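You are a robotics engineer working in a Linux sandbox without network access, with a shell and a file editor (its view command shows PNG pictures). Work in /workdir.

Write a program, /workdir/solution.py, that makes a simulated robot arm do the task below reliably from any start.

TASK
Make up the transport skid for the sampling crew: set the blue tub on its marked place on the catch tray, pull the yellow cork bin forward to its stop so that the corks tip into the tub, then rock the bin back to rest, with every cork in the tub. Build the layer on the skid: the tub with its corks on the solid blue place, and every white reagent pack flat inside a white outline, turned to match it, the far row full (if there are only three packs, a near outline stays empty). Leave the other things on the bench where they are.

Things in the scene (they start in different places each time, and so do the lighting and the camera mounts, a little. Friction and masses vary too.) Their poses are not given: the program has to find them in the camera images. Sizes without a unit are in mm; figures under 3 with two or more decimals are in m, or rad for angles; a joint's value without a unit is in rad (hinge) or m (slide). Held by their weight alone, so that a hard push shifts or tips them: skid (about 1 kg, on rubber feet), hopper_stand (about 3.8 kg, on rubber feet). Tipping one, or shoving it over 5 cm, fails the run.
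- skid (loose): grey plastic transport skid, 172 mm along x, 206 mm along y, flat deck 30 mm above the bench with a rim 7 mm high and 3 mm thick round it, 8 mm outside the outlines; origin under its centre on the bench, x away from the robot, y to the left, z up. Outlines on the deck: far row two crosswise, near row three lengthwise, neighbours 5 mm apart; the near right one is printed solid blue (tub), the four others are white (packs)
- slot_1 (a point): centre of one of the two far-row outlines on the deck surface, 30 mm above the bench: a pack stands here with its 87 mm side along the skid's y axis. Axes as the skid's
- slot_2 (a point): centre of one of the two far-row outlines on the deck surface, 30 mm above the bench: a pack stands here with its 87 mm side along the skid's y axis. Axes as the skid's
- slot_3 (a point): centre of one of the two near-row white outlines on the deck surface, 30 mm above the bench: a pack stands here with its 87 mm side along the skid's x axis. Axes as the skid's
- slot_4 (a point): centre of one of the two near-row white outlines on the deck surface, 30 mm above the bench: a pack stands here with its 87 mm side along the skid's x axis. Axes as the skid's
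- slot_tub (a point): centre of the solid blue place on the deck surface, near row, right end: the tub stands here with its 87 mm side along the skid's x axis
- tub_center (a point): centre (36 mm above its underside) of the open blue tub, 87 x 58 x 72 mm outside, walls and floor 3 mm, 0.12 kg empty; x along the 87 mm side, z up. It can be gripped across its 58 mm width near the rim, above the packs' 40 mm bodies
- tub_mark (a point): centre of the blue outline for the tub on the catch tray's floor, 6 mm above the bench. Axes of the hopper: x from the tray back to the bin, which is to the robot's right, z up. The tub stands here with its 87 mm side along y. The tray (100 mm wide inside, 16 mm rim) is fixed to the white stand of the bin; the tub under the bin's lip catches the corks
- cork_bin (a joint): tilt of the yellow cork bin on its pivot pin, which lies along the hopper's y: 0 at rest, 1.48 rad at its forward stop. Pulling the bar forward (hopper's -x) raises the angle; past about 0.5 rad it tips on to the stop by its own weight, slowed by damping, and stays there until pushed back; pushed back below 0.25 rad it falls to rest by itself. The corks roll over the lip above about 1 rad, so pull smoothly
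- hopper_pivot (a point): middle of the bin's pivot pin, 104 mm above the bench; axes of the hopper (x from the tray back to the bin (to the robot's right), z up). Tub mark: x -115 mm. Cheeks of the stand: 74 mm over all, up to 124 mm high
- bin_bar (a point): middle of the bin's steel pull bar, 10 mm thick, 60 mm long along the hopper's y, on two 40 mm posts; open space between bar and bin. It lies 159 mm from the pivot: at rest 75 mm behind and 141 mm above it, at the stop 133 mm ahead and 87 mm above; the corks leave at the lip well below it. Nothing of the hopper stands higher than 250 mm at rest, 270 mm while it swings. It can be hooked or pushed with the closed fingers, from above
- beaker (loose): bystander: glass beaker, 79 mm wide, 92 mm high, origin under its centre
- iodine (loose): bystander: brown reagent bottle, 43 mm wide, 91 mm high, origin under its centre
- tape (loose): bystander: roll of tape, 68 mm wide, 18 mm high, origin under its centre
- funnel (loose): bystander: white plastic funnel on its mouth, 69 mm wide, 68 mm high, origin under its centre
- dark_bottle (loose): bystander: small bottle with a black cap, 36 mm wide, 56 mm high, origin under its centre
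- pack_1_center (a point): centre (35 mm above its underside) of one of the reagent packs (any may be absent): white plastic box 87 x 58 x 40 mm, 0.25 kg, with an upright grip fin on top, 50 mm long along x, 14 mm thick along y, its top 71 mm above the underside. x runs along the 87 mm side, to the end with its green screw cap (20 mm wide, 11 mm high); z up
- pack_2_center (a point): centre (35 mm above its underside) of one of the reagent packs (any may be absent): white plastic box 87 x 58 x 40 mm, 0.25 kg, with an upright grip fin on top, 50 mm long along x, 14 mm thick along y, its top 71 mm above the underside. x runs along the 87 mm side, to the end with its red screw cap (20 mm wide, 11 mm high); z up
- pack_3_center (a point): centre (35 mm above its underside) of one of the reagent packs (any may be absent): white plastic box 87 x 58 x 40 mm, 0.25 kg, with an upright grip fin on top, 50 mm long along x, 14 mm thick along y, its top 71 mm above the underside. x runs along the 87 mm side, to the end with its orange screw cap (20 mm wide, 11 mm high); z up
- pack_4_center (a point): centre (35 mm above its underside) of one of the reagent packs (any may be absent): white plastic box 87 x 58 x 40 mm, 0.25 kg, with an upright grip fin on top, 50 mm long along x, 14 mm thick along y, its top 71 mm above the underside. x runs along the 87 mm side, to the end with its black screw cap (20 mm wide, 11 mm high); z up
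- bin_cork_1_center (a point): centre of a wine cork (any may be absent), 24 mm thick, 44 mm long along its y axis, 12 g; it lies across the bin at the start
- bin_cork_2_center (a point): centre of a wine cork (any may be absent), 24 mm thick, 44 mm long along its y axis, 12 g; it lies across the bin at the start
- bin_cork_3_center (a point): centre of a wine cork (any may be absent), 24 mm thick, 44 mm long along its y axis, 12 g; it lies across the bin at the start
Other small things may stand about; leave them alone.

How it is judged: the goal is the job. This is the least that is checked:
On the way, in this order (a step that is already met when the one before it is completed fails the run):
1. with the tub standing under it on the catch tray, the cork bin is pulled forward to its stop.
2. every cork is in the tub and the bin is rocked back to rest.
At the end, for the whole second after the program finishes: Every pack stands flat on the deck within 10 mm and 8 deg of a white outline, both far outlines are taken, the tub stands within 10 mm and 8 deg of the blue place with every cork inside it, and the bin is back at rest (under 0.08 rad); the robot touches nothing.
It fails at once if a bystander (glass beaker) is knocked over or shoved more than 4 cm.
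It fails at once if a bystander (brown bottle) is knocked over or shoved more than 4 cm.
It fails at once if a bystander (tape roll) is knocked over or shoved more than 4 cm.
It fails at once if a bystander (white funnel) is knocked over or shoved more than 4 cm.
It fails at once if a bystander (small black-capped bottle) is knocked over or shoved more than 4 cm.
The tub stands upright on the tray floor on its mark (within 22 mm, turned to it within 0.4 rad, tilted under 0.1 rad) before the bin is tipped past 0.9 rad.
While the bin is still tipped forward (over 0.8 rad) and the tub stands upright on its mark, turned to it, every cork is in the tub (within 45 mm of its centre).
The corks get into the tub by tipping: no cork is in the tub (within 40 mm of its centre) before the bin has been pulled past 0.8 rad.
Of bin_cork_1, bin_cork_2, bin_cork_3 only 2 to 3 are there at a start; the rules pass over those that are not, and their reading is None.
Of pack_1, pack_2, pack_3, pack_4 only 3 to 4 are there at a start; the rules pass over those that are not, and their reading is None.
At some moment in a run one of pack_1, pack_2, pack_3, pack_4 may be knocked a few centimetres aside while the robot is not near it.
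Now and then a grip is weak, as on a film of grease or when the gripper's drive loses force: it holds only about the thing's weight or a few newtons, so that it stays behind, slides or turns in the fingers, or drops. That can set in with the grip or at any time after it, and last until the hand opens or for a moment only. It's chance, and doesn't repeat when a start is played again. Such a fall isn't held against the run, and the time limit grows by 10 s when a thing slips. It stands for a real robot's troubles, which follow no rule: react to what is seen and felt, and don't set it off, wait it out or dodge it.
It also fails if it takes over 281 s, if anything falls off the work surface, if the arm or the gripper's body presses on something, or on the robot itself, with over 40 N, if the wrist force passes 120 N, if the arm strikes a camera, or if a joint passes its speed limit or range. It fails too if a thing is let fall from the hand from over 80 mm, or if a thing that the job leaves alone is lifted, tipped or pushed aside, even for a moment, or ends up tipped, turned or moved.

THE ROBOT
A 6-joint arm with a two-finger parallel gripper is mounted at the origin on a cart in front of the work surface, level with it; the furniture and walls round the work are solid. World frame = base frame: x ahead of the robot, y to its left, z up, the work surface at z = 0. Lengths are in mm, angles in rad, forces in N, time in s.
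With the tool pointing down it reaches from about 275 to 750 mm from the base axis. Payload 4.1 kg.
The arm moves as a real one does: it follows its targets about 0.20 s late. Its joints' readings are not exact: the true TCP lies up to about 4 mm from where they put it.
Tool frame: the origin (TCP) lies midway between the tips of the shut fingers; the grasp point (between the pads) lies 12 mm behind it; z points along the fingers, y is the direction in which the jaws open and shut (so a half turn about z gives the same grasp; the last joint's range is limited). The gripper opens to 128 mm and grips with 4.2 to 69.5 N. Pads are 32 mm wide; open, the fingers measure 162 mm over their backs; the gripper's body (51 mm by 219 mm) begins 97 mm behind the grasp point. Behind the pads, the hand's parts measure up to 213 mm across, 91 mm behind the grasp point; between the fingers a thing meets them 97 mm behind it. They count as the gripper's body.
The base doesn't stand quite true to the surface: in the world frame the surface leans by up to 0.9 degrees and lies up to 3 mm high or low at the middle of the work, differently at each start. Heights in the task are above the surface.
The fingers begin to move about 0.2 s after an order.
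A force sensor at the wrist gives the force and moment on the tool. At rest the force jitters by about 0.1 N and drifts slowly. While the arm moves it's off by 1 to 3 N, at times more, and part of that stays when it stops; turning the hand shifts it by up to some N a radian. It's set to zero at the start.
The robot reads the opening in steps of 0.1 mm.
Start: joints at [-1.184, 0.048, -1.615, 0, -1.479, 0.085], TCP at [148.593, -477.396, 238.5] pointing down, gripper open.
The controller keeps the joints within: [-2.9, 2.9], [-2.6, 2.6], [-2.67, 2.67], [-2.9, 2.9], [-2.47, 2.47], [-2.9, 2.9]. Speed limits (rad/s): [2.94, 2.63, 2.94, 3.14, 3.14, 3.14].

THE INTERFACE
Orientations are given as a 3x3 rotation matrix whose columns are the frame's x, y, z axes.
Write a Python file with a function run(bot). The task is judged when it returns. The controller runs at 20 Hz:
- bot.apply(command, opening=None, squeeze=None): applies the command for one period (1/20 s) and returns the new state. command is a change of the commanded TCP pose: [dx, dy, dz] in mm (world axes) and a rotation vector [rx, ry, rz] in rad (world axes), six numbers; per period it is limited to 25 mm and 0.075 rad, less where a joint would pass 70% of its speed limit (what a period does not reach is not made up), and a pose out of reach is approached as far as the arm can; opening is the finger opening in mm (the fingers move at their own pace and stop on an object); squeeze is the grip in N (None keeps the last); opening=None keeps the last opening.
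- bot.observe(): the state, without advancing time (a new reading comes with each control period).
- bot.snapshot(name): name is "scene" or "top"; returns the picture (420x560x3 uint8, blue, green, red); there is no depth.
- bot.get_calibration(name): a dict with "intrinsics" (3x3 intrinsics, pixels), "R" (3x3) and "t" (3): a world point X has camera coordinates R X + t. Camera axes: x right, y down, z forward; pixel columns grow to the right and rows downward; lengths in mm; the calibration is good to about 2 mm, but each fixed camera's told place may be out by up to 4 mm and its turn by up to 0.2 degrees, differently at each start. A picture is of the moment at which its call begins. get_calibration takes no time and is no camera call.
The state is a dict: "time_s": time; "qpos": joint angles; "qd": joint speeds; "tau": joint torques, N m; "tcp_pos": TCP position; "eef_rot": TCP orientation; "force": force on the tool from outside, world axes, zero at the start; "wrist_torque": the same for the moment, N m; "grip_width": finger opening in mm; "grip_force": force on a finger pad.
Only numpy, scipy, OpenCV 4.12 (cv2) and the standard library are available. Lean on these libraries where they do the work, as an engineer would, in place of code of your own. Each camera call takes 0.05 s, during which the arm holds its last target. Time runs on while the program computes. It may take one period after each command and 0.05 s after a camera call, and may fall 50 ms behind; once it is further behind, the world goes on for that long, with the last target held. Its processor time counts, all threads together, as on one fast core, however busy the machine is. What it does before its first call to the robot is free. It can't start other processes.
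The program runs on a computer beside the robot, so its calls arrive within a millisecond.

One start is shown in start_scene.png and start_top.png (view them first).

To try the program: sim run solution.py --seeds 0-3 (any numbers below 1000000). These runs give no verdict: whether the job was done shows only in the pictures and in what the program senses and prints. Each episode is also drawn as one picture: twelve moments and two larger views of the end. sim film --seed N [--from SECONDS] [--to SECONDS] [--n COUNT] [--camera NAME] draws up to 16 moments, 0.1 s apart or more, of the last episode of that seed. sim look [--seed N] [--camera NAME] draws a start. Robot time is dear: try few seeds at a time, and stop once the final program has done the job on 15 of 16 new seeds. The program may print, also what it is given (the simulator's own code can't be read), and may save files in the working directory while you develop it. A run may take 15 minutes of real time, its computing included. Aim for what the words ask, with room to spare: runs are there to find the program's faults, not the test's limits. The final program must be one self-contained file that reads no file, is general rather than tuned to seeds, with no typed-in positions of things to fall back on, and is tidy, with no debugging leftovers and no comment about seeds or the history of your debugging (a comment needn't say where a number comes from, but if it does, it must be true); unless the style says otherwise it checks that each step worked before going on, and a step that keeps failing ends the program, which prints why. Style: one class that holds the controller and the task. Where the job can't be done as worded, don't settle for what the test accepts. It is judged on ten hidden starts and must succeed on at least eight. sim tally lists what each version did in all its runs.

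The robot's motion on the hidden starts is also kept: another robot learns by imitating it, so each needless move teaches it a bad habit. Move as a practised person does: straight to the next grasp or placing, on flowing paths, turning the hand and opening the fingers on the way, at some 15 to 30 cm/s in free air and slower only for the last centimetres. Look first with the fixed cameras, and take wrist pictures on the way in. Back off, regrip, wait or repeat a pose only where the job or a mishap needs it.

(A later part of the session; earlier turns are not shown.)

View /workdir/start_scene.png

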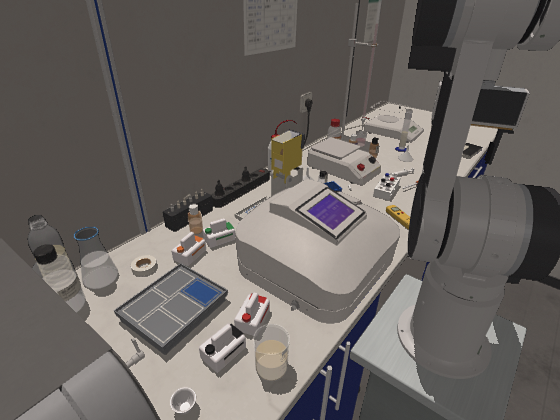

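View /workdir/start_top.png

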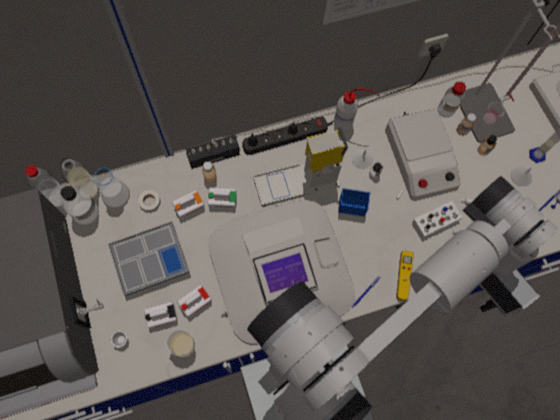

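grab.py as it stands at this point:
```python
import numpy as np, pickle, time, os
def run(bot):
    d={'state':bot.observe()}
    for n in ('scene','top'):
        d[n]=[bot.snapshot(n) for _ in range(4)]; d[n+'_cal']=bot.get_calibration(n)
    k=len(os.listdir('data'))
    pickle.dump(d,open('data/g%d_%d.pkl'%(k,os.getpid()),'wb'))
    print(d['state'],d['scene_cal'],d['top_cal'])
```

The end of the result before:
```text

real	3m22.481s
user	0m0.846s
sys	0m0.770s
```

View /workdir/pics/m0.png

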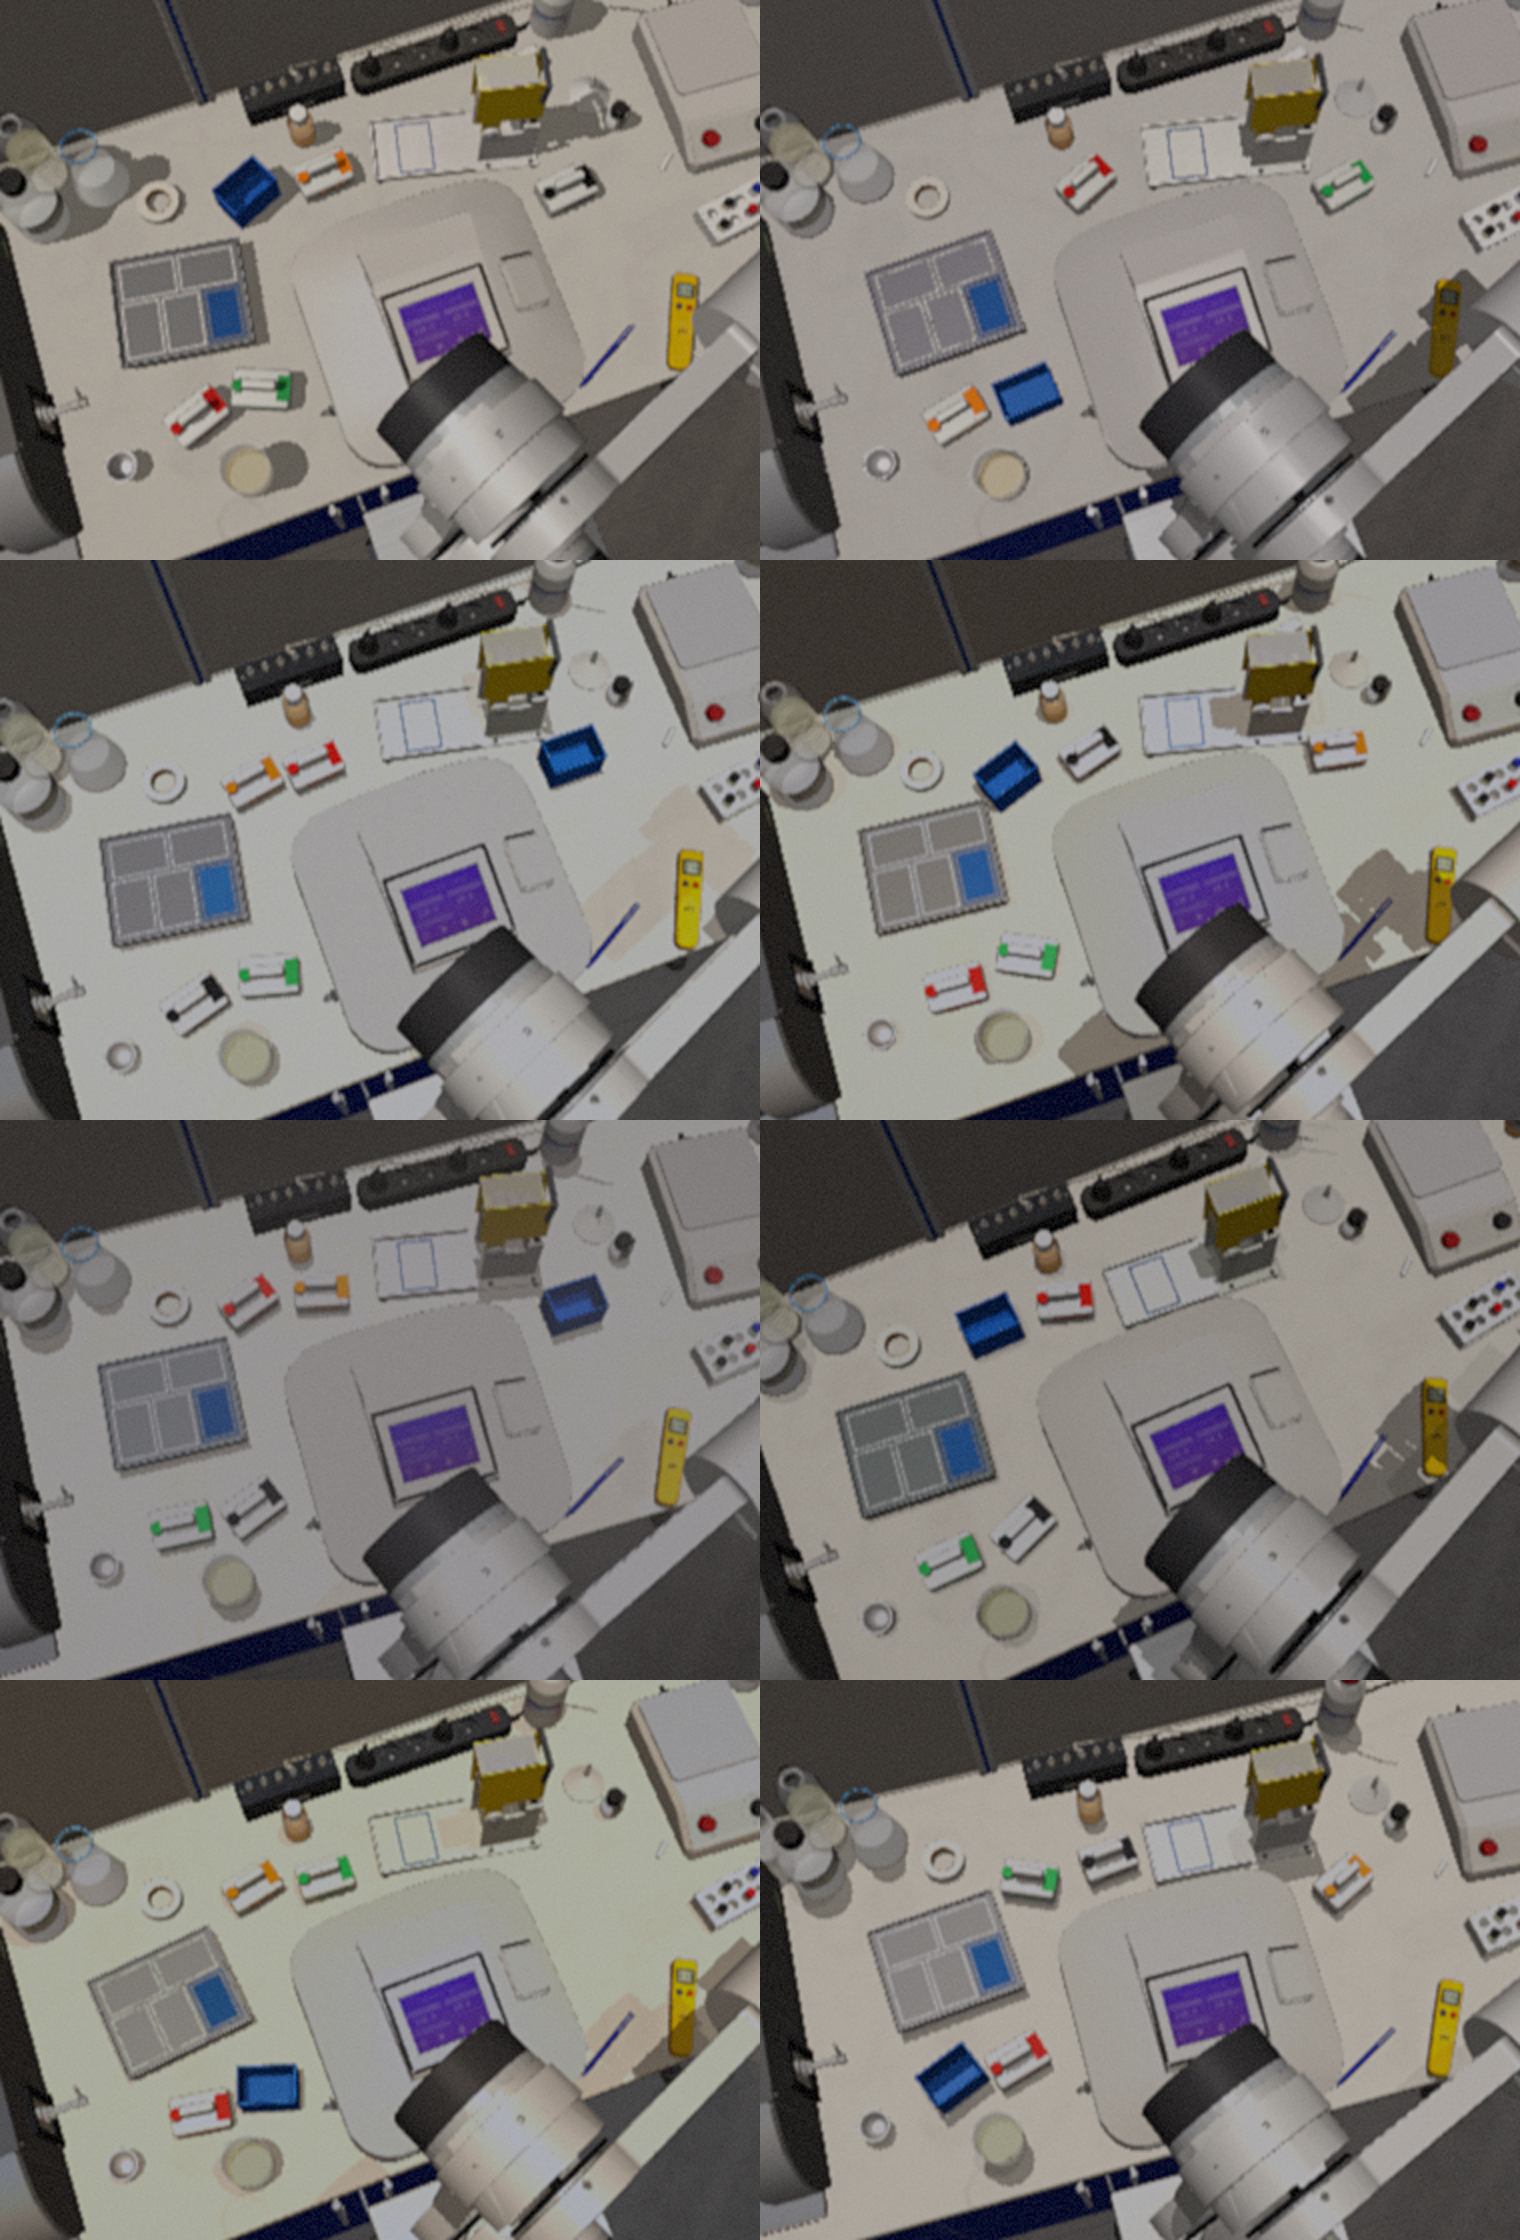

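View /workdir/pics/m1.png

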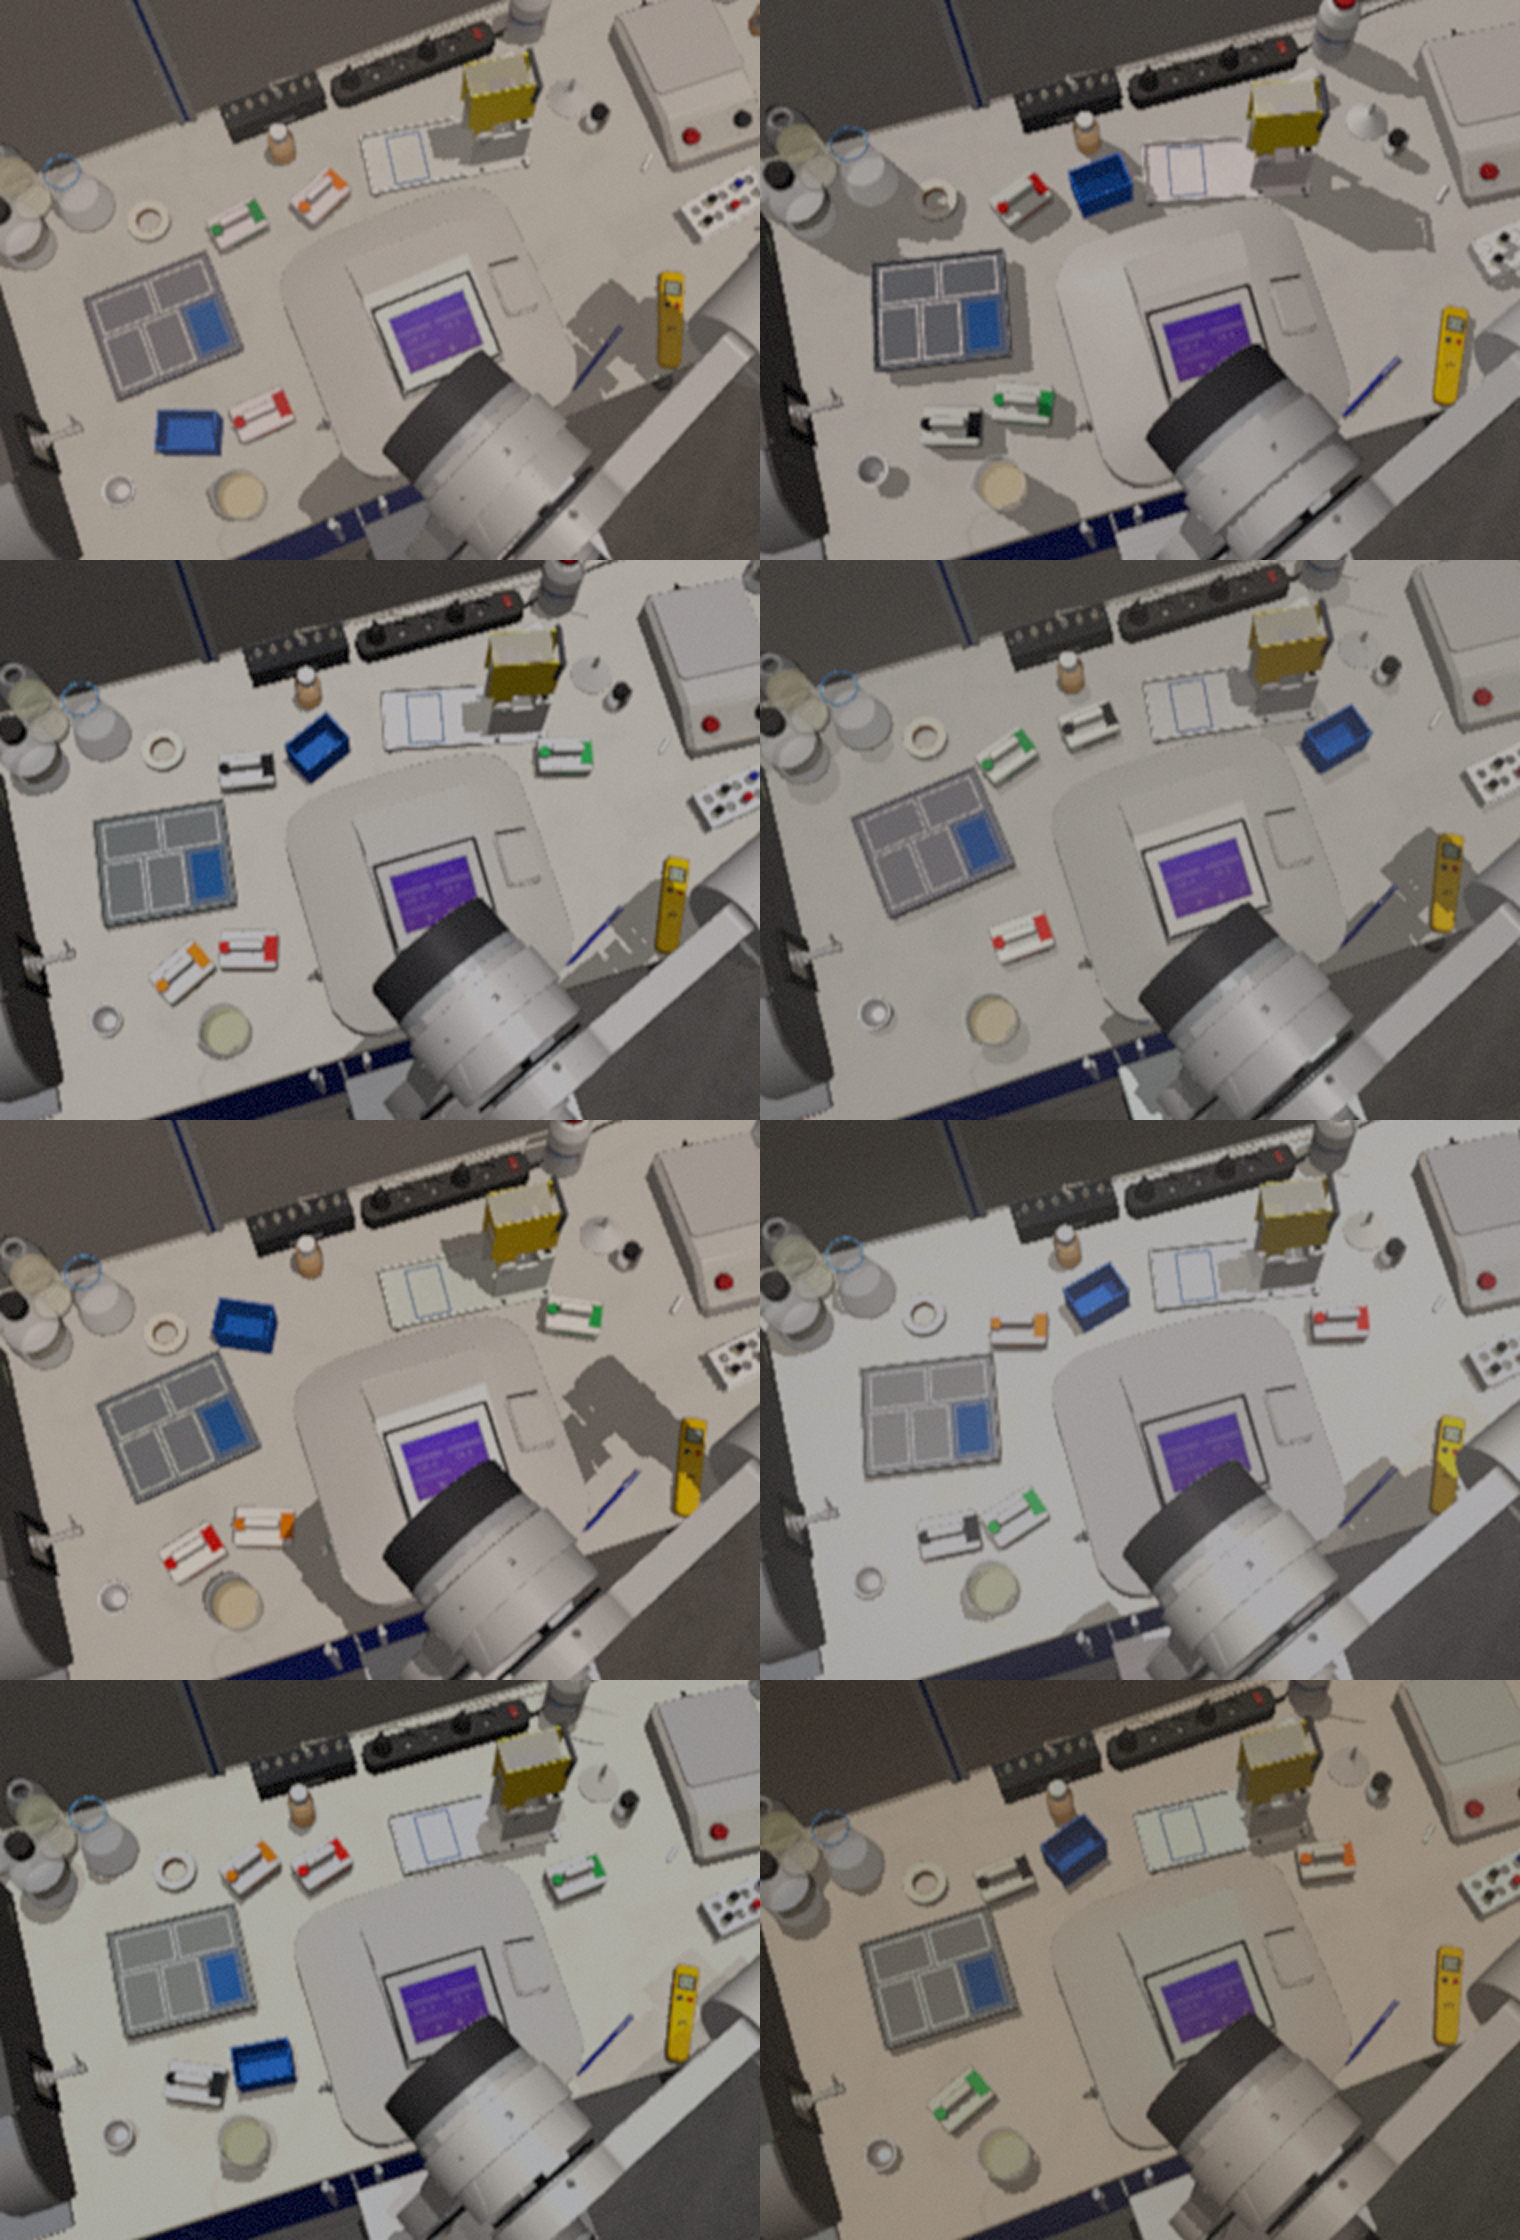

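```bash
cd /workdir; sed -i '/print(d/d' grab.py; sed -i "s/^    k=len.*/    k=len(os.listdir('data')); print(k,os.getpid())/" grab.py; time sim run grab.py --seeds 2-11; ls data
cat > util.py <<'E'
import pickle,glob,cv2,numpy as np
def load():
    return [pickle.load(open(f,'rb')) for f in sorted(glob.glob('data/g*.pkl'),key=lambda f:[int(x) for x in f[6:-4].split('_')])]
def proj(c,X):
    p=(np.asarray(X)@c['R'].T+c['t'])@c['intrinsics'].T
    return p[...,:2]/p[...,2:]
def back(c,uv,z):
    C=-c['R'].T@c['t']; d=c['R'].T@np.linalg.solve(c['intrinsics'],[uv[0],uv[1],1])
    return C+d*(z-C[2])/d[2]
def ortho(im,c,z,x0=150,x1=850,y0=-450,y1=650,s=1.5):
    xs=np.arange(x1,x0,-1/s); ys=np.arange(y1,y0,-1/s)
    X,Y=np.meshgrid(xs,ys,indexing='ij')
    uv=proj(c,np.dstack([X,Y,X*0+z])).astype('float32')
    return cv2.remap(im,uv[...,0],uv[...,1],cv2.INTER_CUBIC)
def mean(d,n): return np.mean(d[n],0).astype('float32')
E
python3 -c "
from util import *
d=load()[0]
o=ortho(mean(d,'top'),d['top_cal'],0).clip(0,255).astype('uint8')
for x in range(200,850,100):
  r=int((850-x)*1.5); cv2.line(o,(0,r),(2000,r),(0,255,255),1); cv2.putText(o,str(x),(0,r),0,.6,(0,255,255),2)
for y in range(-400,650,100):
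  r=int((650-y)*1.5); cv2.line(o,(r,0),(r,2000),(0,255,255),1); cv2.putText(o,str(y),(r,20),0,.6,(0,255,255),2)
cv2.imwrite('pics/o.png',o)
"
```

View /workdir/pics/o.png

```text
seed 2: ran (1.7 s)
  peaks (forces smoothed over 0.04 s; joint_speed as a share of its limit): {'wrist_N': 0.03, 'joint_speed': 0.0}
  printed:
    1 1202
seed 3: ran (1.7 s)
  peaks (forces smoothed over 0.04 s; joint_speed as a share of its limit): {'wrist_N': 0.03, 'joint_speed': 0.0}
  printed:
    2 1205
seed 4: ran (1.75 s, 0.05 s of it while the program computed)
  peaks (forces smoothed over 0.04 s; joint_speed as a share of its limit): {'wrist_N': 0.04, 'joint_speed': 0.0}
  printed:
    3 1213
seed 5: ran (1.77 s, 0.07 s of it while the program computed)
  peaks (forces smoothed over 0.04 s; joint_speed as a share of its limit): {'wrist_N': 0.03, 'joint_speed': 0.0}
  printed:
    4 1207
seed 6: ran (1.77 s, 0.07 s of it while the program computed)
  peaks (forces smoothed over 0.04 s; joint_speed as a share of its limit): {'wrist_N': 0.02, 'joint_speed': 0.0}
  printed:
    5 1238
seed 7: ran (1.8 s, 0.1 s of it while the program computed)
  peaks (forces smoothed over 0.04 s; joint_speed as a share of its limit): {'wrist_N': 0.02, 'joint_speed': 0.0}
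  printed:
    6 1241
seed 8: ran (1.7 s)
  peaks (forces smoothed over 0.04 s; joint_speed as a share of its limit): {'wrist_N': 0.07, 'joint_speed': 0.0}
  printed:
    8 1249
seed 9: ran (1.7 s)
  peaks (forces smoothed over 0.04 s; joint_speed as a share of its limit): {'wrist_N': 0.02, 'joint_speed': 0.0}
  printed:
    7 1257
seed 10: ran (1.7 s)
  peaks (forces smoothed over 0.04 s; joint_speed as a share of its limit): {'wrist_N': 0.02, 'joint_speed': 0.0}
  printed:
    9 1270
seed 11: ran (1.7 s)
  peaks (forces smoothed over 0.04 s; joint_speed as a share of its limit): {'wrist_N': 0.02, 'joint_speed': 0.0}
  printed:
    10 1273
10 run
g0_886.pkl
g10_1273.pkl
g1_1202.pkl
g2_1205.pkl
g3_1213.pkl
g4_1207.pkl
g5_1238.pkl
g6_1241.pkl
g7_1257.pkl
g8_1249.pkl
g9_1270.pkl

real	1m15.339s
user	0m0.072s
sys	0m0.049s
```

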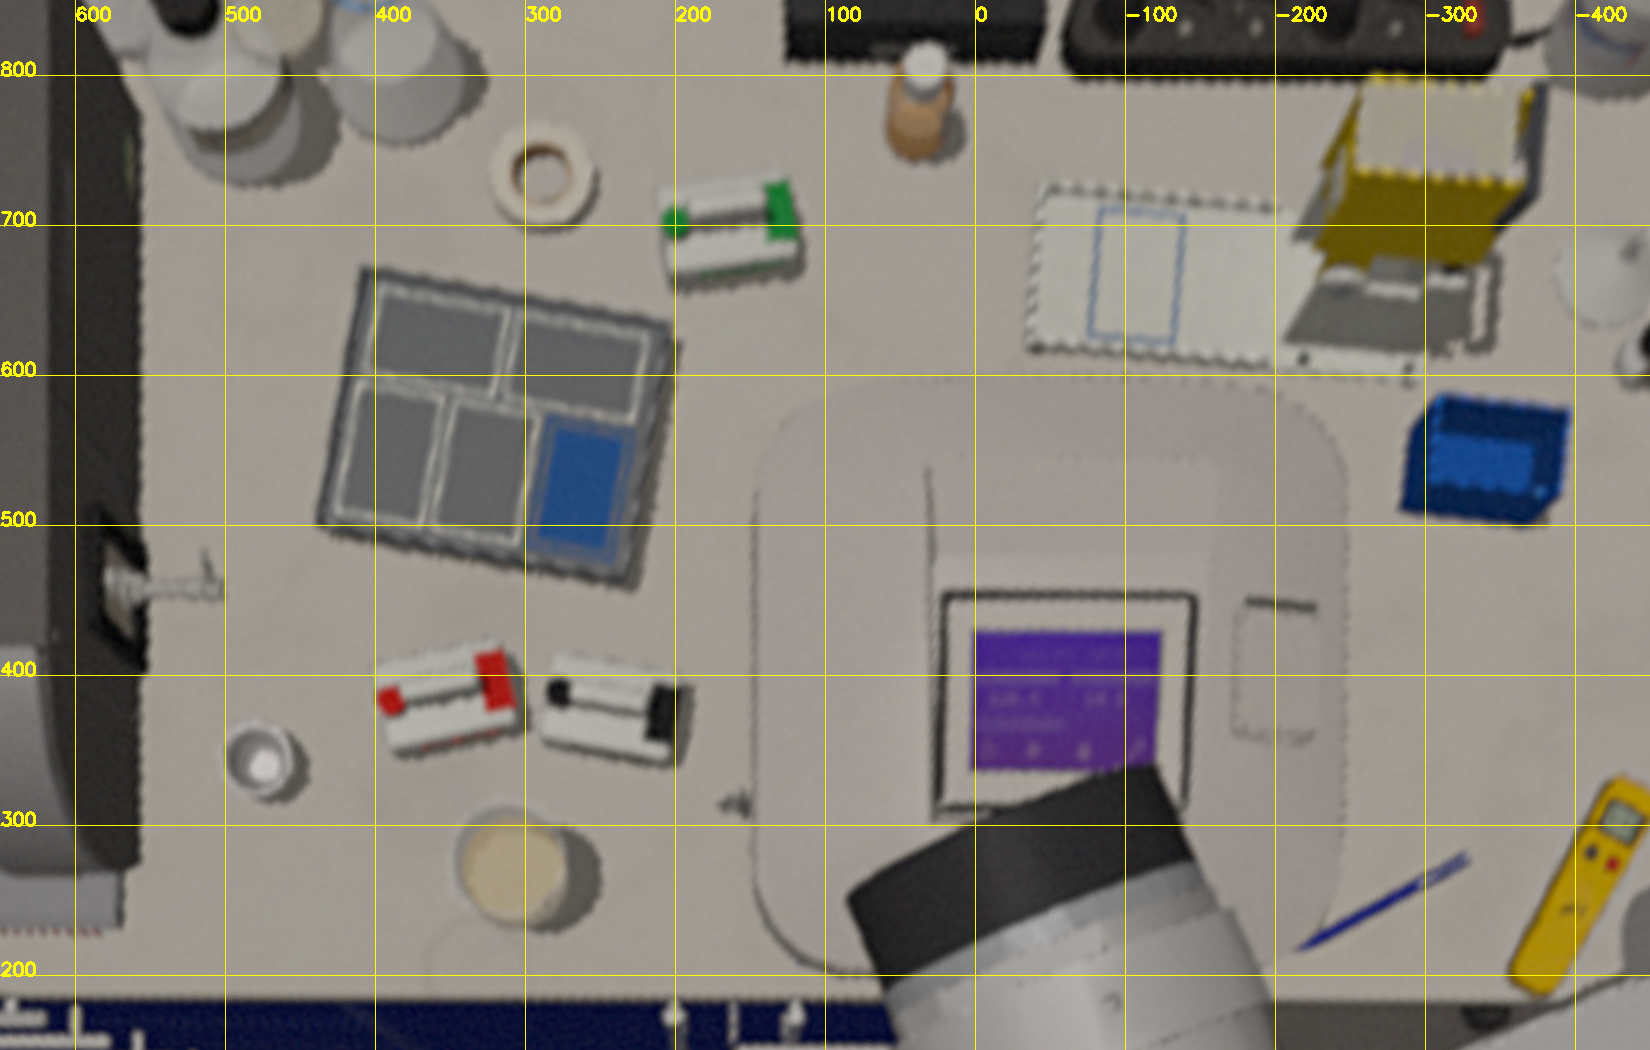

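```bash
cd /workdir; python3 -c "
from util import *
D=load()
d=D[0]
def tri(a,b):
    A=[];B=[]
    for c,uv in ((d['top_cal'],a),(d['scene_cal'],b)):
        uv=(np.array(uv)+.5)/3-.5
        C=-c['R'].T@c['t']; v=back(c,uv,0)-C; v/=np.linalg.norm(v); P=np.eye(3)-np.outer(v,v); A.append(P);B.append(P@C)
    x,r,_,_=np.linalg.lstsq(np.vstack(A),np.hstack(B),rcond=None); return x.round(),np.sqrt(r)
print('screen far left',tri((800,760),(872,632)),'far right',tri((952,715),(968,563)),'near left',tri((838,888),(998,712)))
print('hump',tri((765,690),(793,612)),tri((935,635),(915,540)))
print('green cap',tri((568,599),(524,761)),'red',tri((471,937),(605,1076)),'blk',tri((577,896),(710,967)))
print('iodine',tri((688,471),(589,620)),'flask',tri((343,514),(233,728)),'blkcap',tri((238,562),(103,785)),'wash',tri((1083,272),(808,412)))
print('lever',tri((343,903),(408,1098)),tri((328,885),(378,1050)))
print('bin',tri((947,452),(818,442)),tri((940,402),(787,427)),tri((1048,432),(878,410)))
ims=[]
for d in D[:6]:
  s=mean(d,'scene'); ims.append(cv2.resize(s[255:395,105:305],None,fx=4,fy=4,interpolation=cv2.INTER_CUBIC))
cv2.imwrite('pics/m0.png',np.vstack([np.hstack(ims[i:i+2]) for i in range(0,6,2)]))
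ims=[]
for d in D[:3]:
  ims.append(np.hstack([cv2.resize(mean(d,'scene')[120:235,205:345],None,fx=6,fy=6,interpolation=cv2.INTER_CUBIC),cv2.resize(mean(d,'top')[110:225,240:380],None,fx=6,fy=6,interpolation=cv2.INTER_CUBIC)]))
cv2.imwrite('pics/m1.png',np.vstack(ims))
for d in D: print([(-d[n]['R'].T@d[n]['t']).round() for n in ('top_cal','scene_cal')], d['top_cal']['intrinsics'][0].round(1),d['scene_cal']['intrinsics'][0].round(1))
"
```

View /workdir/pics/m0.png

View /workdir/pics/m1.png

```text
screen far left (array([396.,  34., 210.]), array([4.19914782])) far right (array([ 393., -112.,  208.]), array([4.3947631])) near left (array([277.,  36., 183.]), array([6.67039158]))
hump (array([470.,  43., 208.]), array([3.56085349])) (array([ 467., -127.,  204.]), array([12.75765238]))
green cap (array([680., 196.,  47.]), array([4.06163452])) red (array([370., 380.,  49.]), array([3.44148037])) blk (array([376., 271.,  48.]), array([4.55055848]))
iodine (array([759.,  37.,  92.]), array([5.75957912])) flask (array([795., 381., 153.]), array([3.56814255])) blkcap (array([764., 486., 181.]), array([2.18080166])) wash (array([ 818., -414.,  158.]), array([3.28235857]))
lever (array([430., 481.,  93.]), array([3.98578562])) (array([441., 483., 133.]), array([2.8659538]))
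bin (array([ 628., -191.,  242.]), array([7.82193759])) (array([ 679., -203.,  243.]), array([7.89058497])) (array([ 617., -287.,  248.]), array([5.57131223]))
[array([   9.,  151., 1679.]), array([-45., 640., 699.])] [558.6   0.  267.5] [364.9   0.  277.4]
[array([  -9.,  129., 1698.]), array([-51., 637., 706.])] [558.6   0.  267.5] [364.9   0.  277.4]
[array([ -14.,  139., 1685.]), array([-51., 652., 697.])] [558.6   0.  267.5] [364.9   0.  277.4]
[array([  27.,  156., 1676.]), array([-27., 668., 721.])] [558.6   0.  267.5] [364.9   0.  277.4]
[array([ -13.,  131., 1700.]), array([-39., 663., 701.])] [558.6   0.  267.5] [364.9   0.  277.4]
[array([  13.,  129., 1707.]), array([-20., 670., 726.])] [558.6   0.  267.5] [364.9   0.  277.4]
[array([1.000e+00, 1.430e+02, 1.668e+03]), array([-64., 642., 694.])] [558.6   0.  267.5] [364.9   0.  277.4]
[array([  -0.,  156., 1699.]), array([-41., 681., 693.])] [558.6   0.  267.5] [364.9   0.  277.4]
[array([  -6.,  162., 1691.]), array([-58., 665., 714.])] [558.6   0.  267.5] [364.9   0.  277.4]
[array([  16.,  140., 1710.]), array([-51., 661., 701.])] [558.6   0.  267.5] [364.9   0.  277.4]
[array([ -21.,  159., 1663.]), array([-62., 672., 703.])] [558.6   0.  267.5] [364.9   0.  277.4]
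[ WARN:0@1.736] global loadsave.cpp:1063 imwrite_ Unsupported depth image for selected encoder is fallbacked to CV_8U.
```

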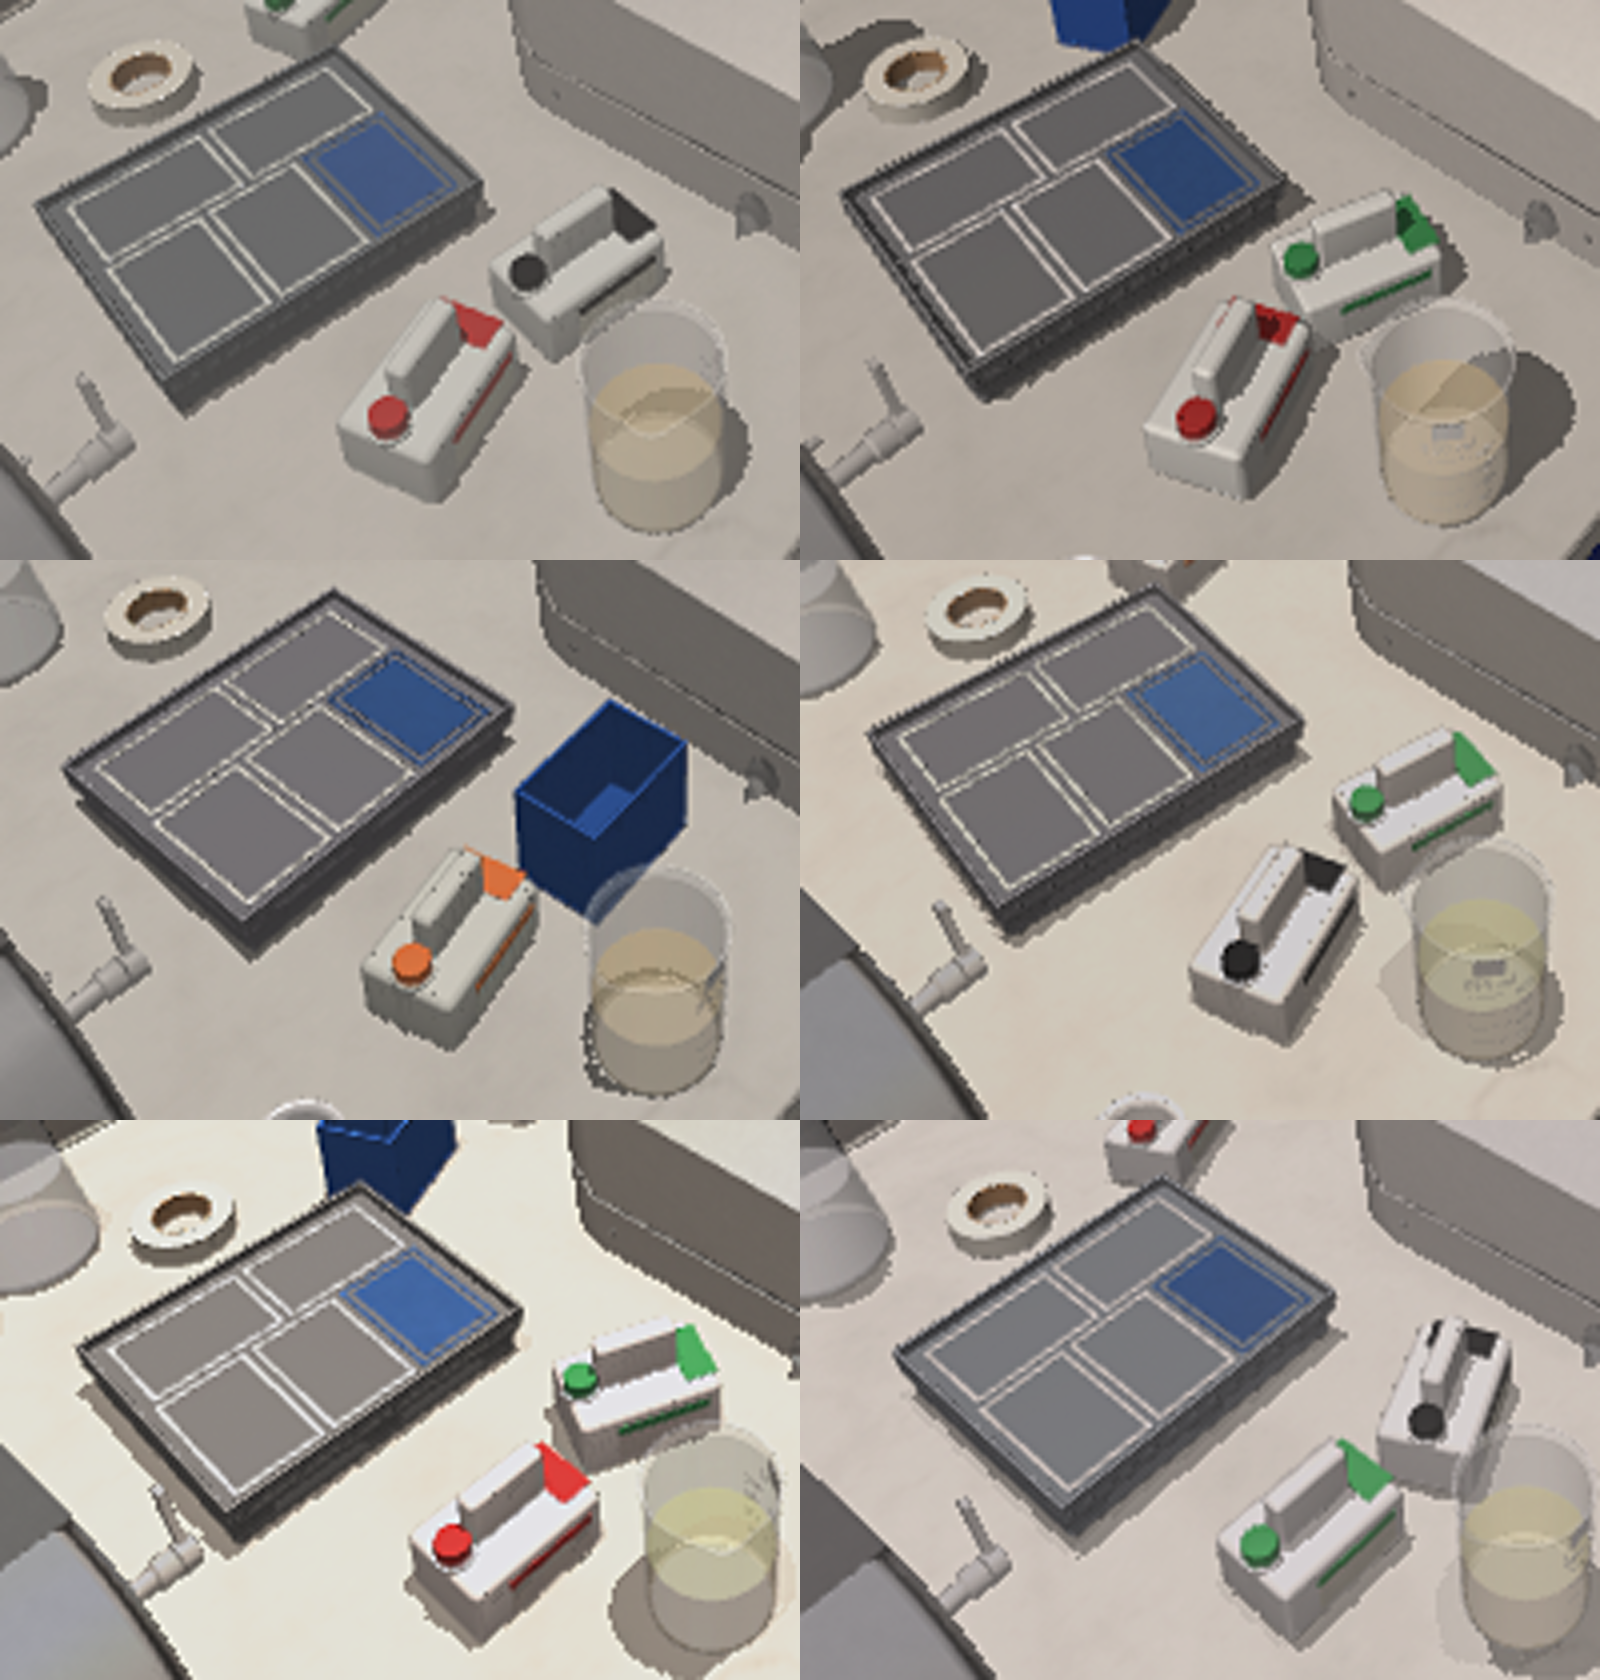

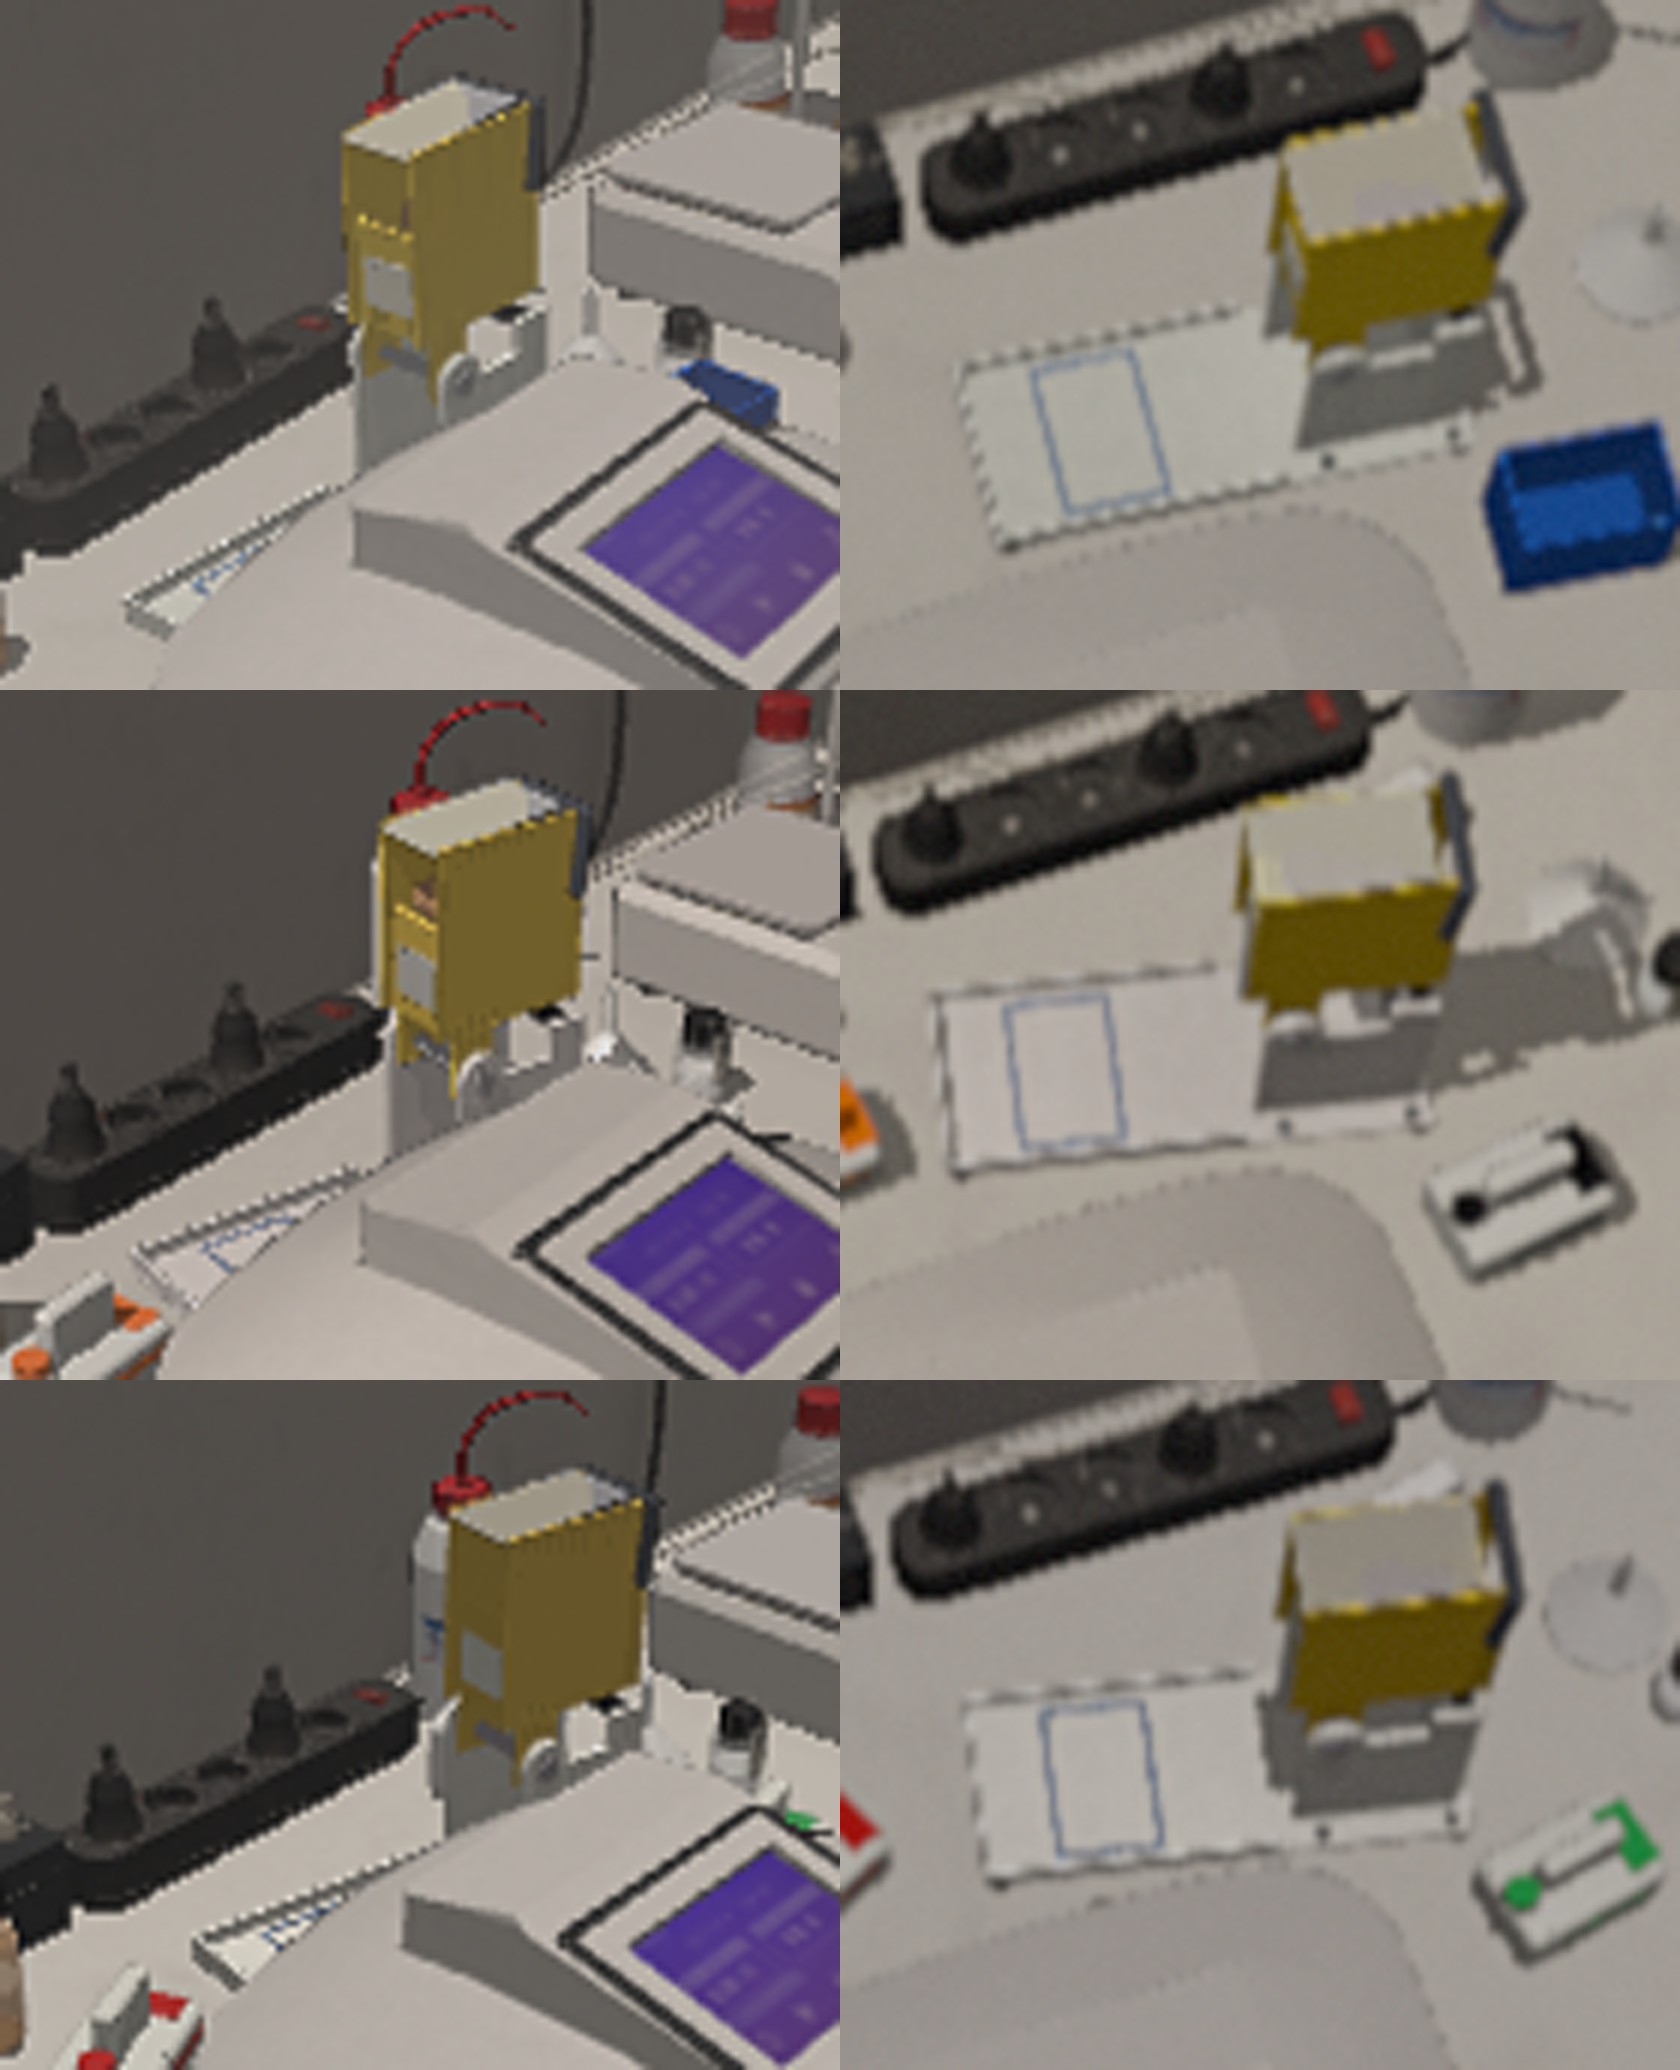

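```bash
cd /workdir; python3 -c "
from util import *
d=load()[0]
c=d['top_cal']
P=[back(c,((u-840+.5)/6-.5+240,(v+.5)/6-.5+110),6) for u,v in ((1032,371),(1132,350),(1168,490),(1067,513))]
print(np.round(P,1),np.mean(P,0))
print([back(c,((u-840+.5)/6-.5+240,(v+.5)/6-.5+110),243).round() for u,v in ((1283,146),(1310,240),(1483,100),(1518,207))])
"
cat > ex1.py <<'E'
import numpy as np, pickle
from scipy.spatial.transform import Rotation as Ro
def run(bot):
    s=bot.observe(); P=[s['tcp_pos'].copy(),Ro.from_matrix(s['eef_rot'])]; log=[]; pics={}
    def R(y): return Ro.from_euler('z',y)*Ro.from_euler('x',np.pi)
    def step(p,r,o=None):
        s=bot.apply(np.r_[p-P[0],(r*P[1].inv()).as_rotvec()],o,30); P[0]=np.array(p,float);P[1]=r; log.append((P[0],s)); return s
    def go(p,y,o=None,v=200,guard=None):
        p0,r0=P; w=(R(y)*r0.inv()).as_rotvec(); n=int(max(np.linalg.norm(p-p0)/v,np.linalg.norm(w)/.9,.3)*20)+1; f0=bot.observe()['force']
        for i in range(1,n+1):
            u=i/n
            if not guard: u=u*u*(3-2*u)
            s=step(p0+(p-p0)*u,Ro.from_rotvec(w*u)*r0,o)
            if guard and np.linalg.norm(s['force']-f0)>guard: print('guard',s['time_s'],s['tcp_pos'],P[0]); return s
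    def wait(n,o=None):
        for i in range(n): step(*P,o)
    def pic(k): pics[k]=(bot.observe(),bot.snapshot('scene'),bot.snapshot('top'))
    m=np.array([664,-107,0]); a=-np.pi/2-.09; ex=np.array([np.cos(a),np.sin(a),0]); pv=m+115*ex+[0,0,104]
    H=lambda x,z: pv+x*ex+[0,0,z]
    go(H(112,190),a,0); go(H(112,129),a,v=60); wait(6); pic('bar')
    go(H(96,129),a,v=40,guard=25)
    for t in np.arange(.02,.9,.02):
        s=step(H(159*np.sin(.489-t)+21,159*np.cos(.489-t)-12+t*8),R(a))
        if np.linalg.norm(s['force'])>20: print('stop',t); break
        if round(t*50)%10==0: pic('pull%.1f'%t)
    go(P[0]+[0,0,60],a); pic('p1'); wait(20); pic('p2')
    go(np.array([450,250,350]),0,60); pic('p3')
    go(np.array([200,360,420]),-.85,100); wait(8); pic('open')
    wait(25,14); pic('shut'); go(P[0],.72); wait(8); pic('side')
    go(np.array([440,230,200]),1.57,0); wait(8); pic('p4'); go(np.array([440,230,20]),1.57); wait(8); pic('p5')
    s=go(np.array([440,230,-12]),1.57,v=15,guard=3); step(s['tcp_pos'],P[1]); wait(12); go(np.array([440,230,100]),1.57)
    pickle.dump((log,pics),open('ex1.pkl','wb'))
E
time sim run ex1.py --seeds 0
```

```text
[[ 709.   -83.     6. ]
 [ 703.7 -138.7    6. ]
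 [ 619.9 -130.5    6. ]
 [ 624.4  -74.8    6. ]] [ 664.22646785 -106.76215912    6.        ]
[array([ 683., -201.,  243.]), array([ 633., -196.,  243.]), array([ 676., -300.,  243.]), array([ 618., -296.,  243.])]
seed 0: ran (23.0 s)
  peaks (forces smoothed over 0.04 s; joint_speed as a share of its limit): {'wrist_N': 72.41, 'joint_speed': 0.46}
  printed:
    guard 20.65 [439.88680465 229.56523876  20.72003549] [440.         230.          17.02325581]
seed 0 drawn, picture: /workdir/pics/film_12_0.png
1 run

real	1m16.012s
user	0m0.042s
sys	0m0.014s
```

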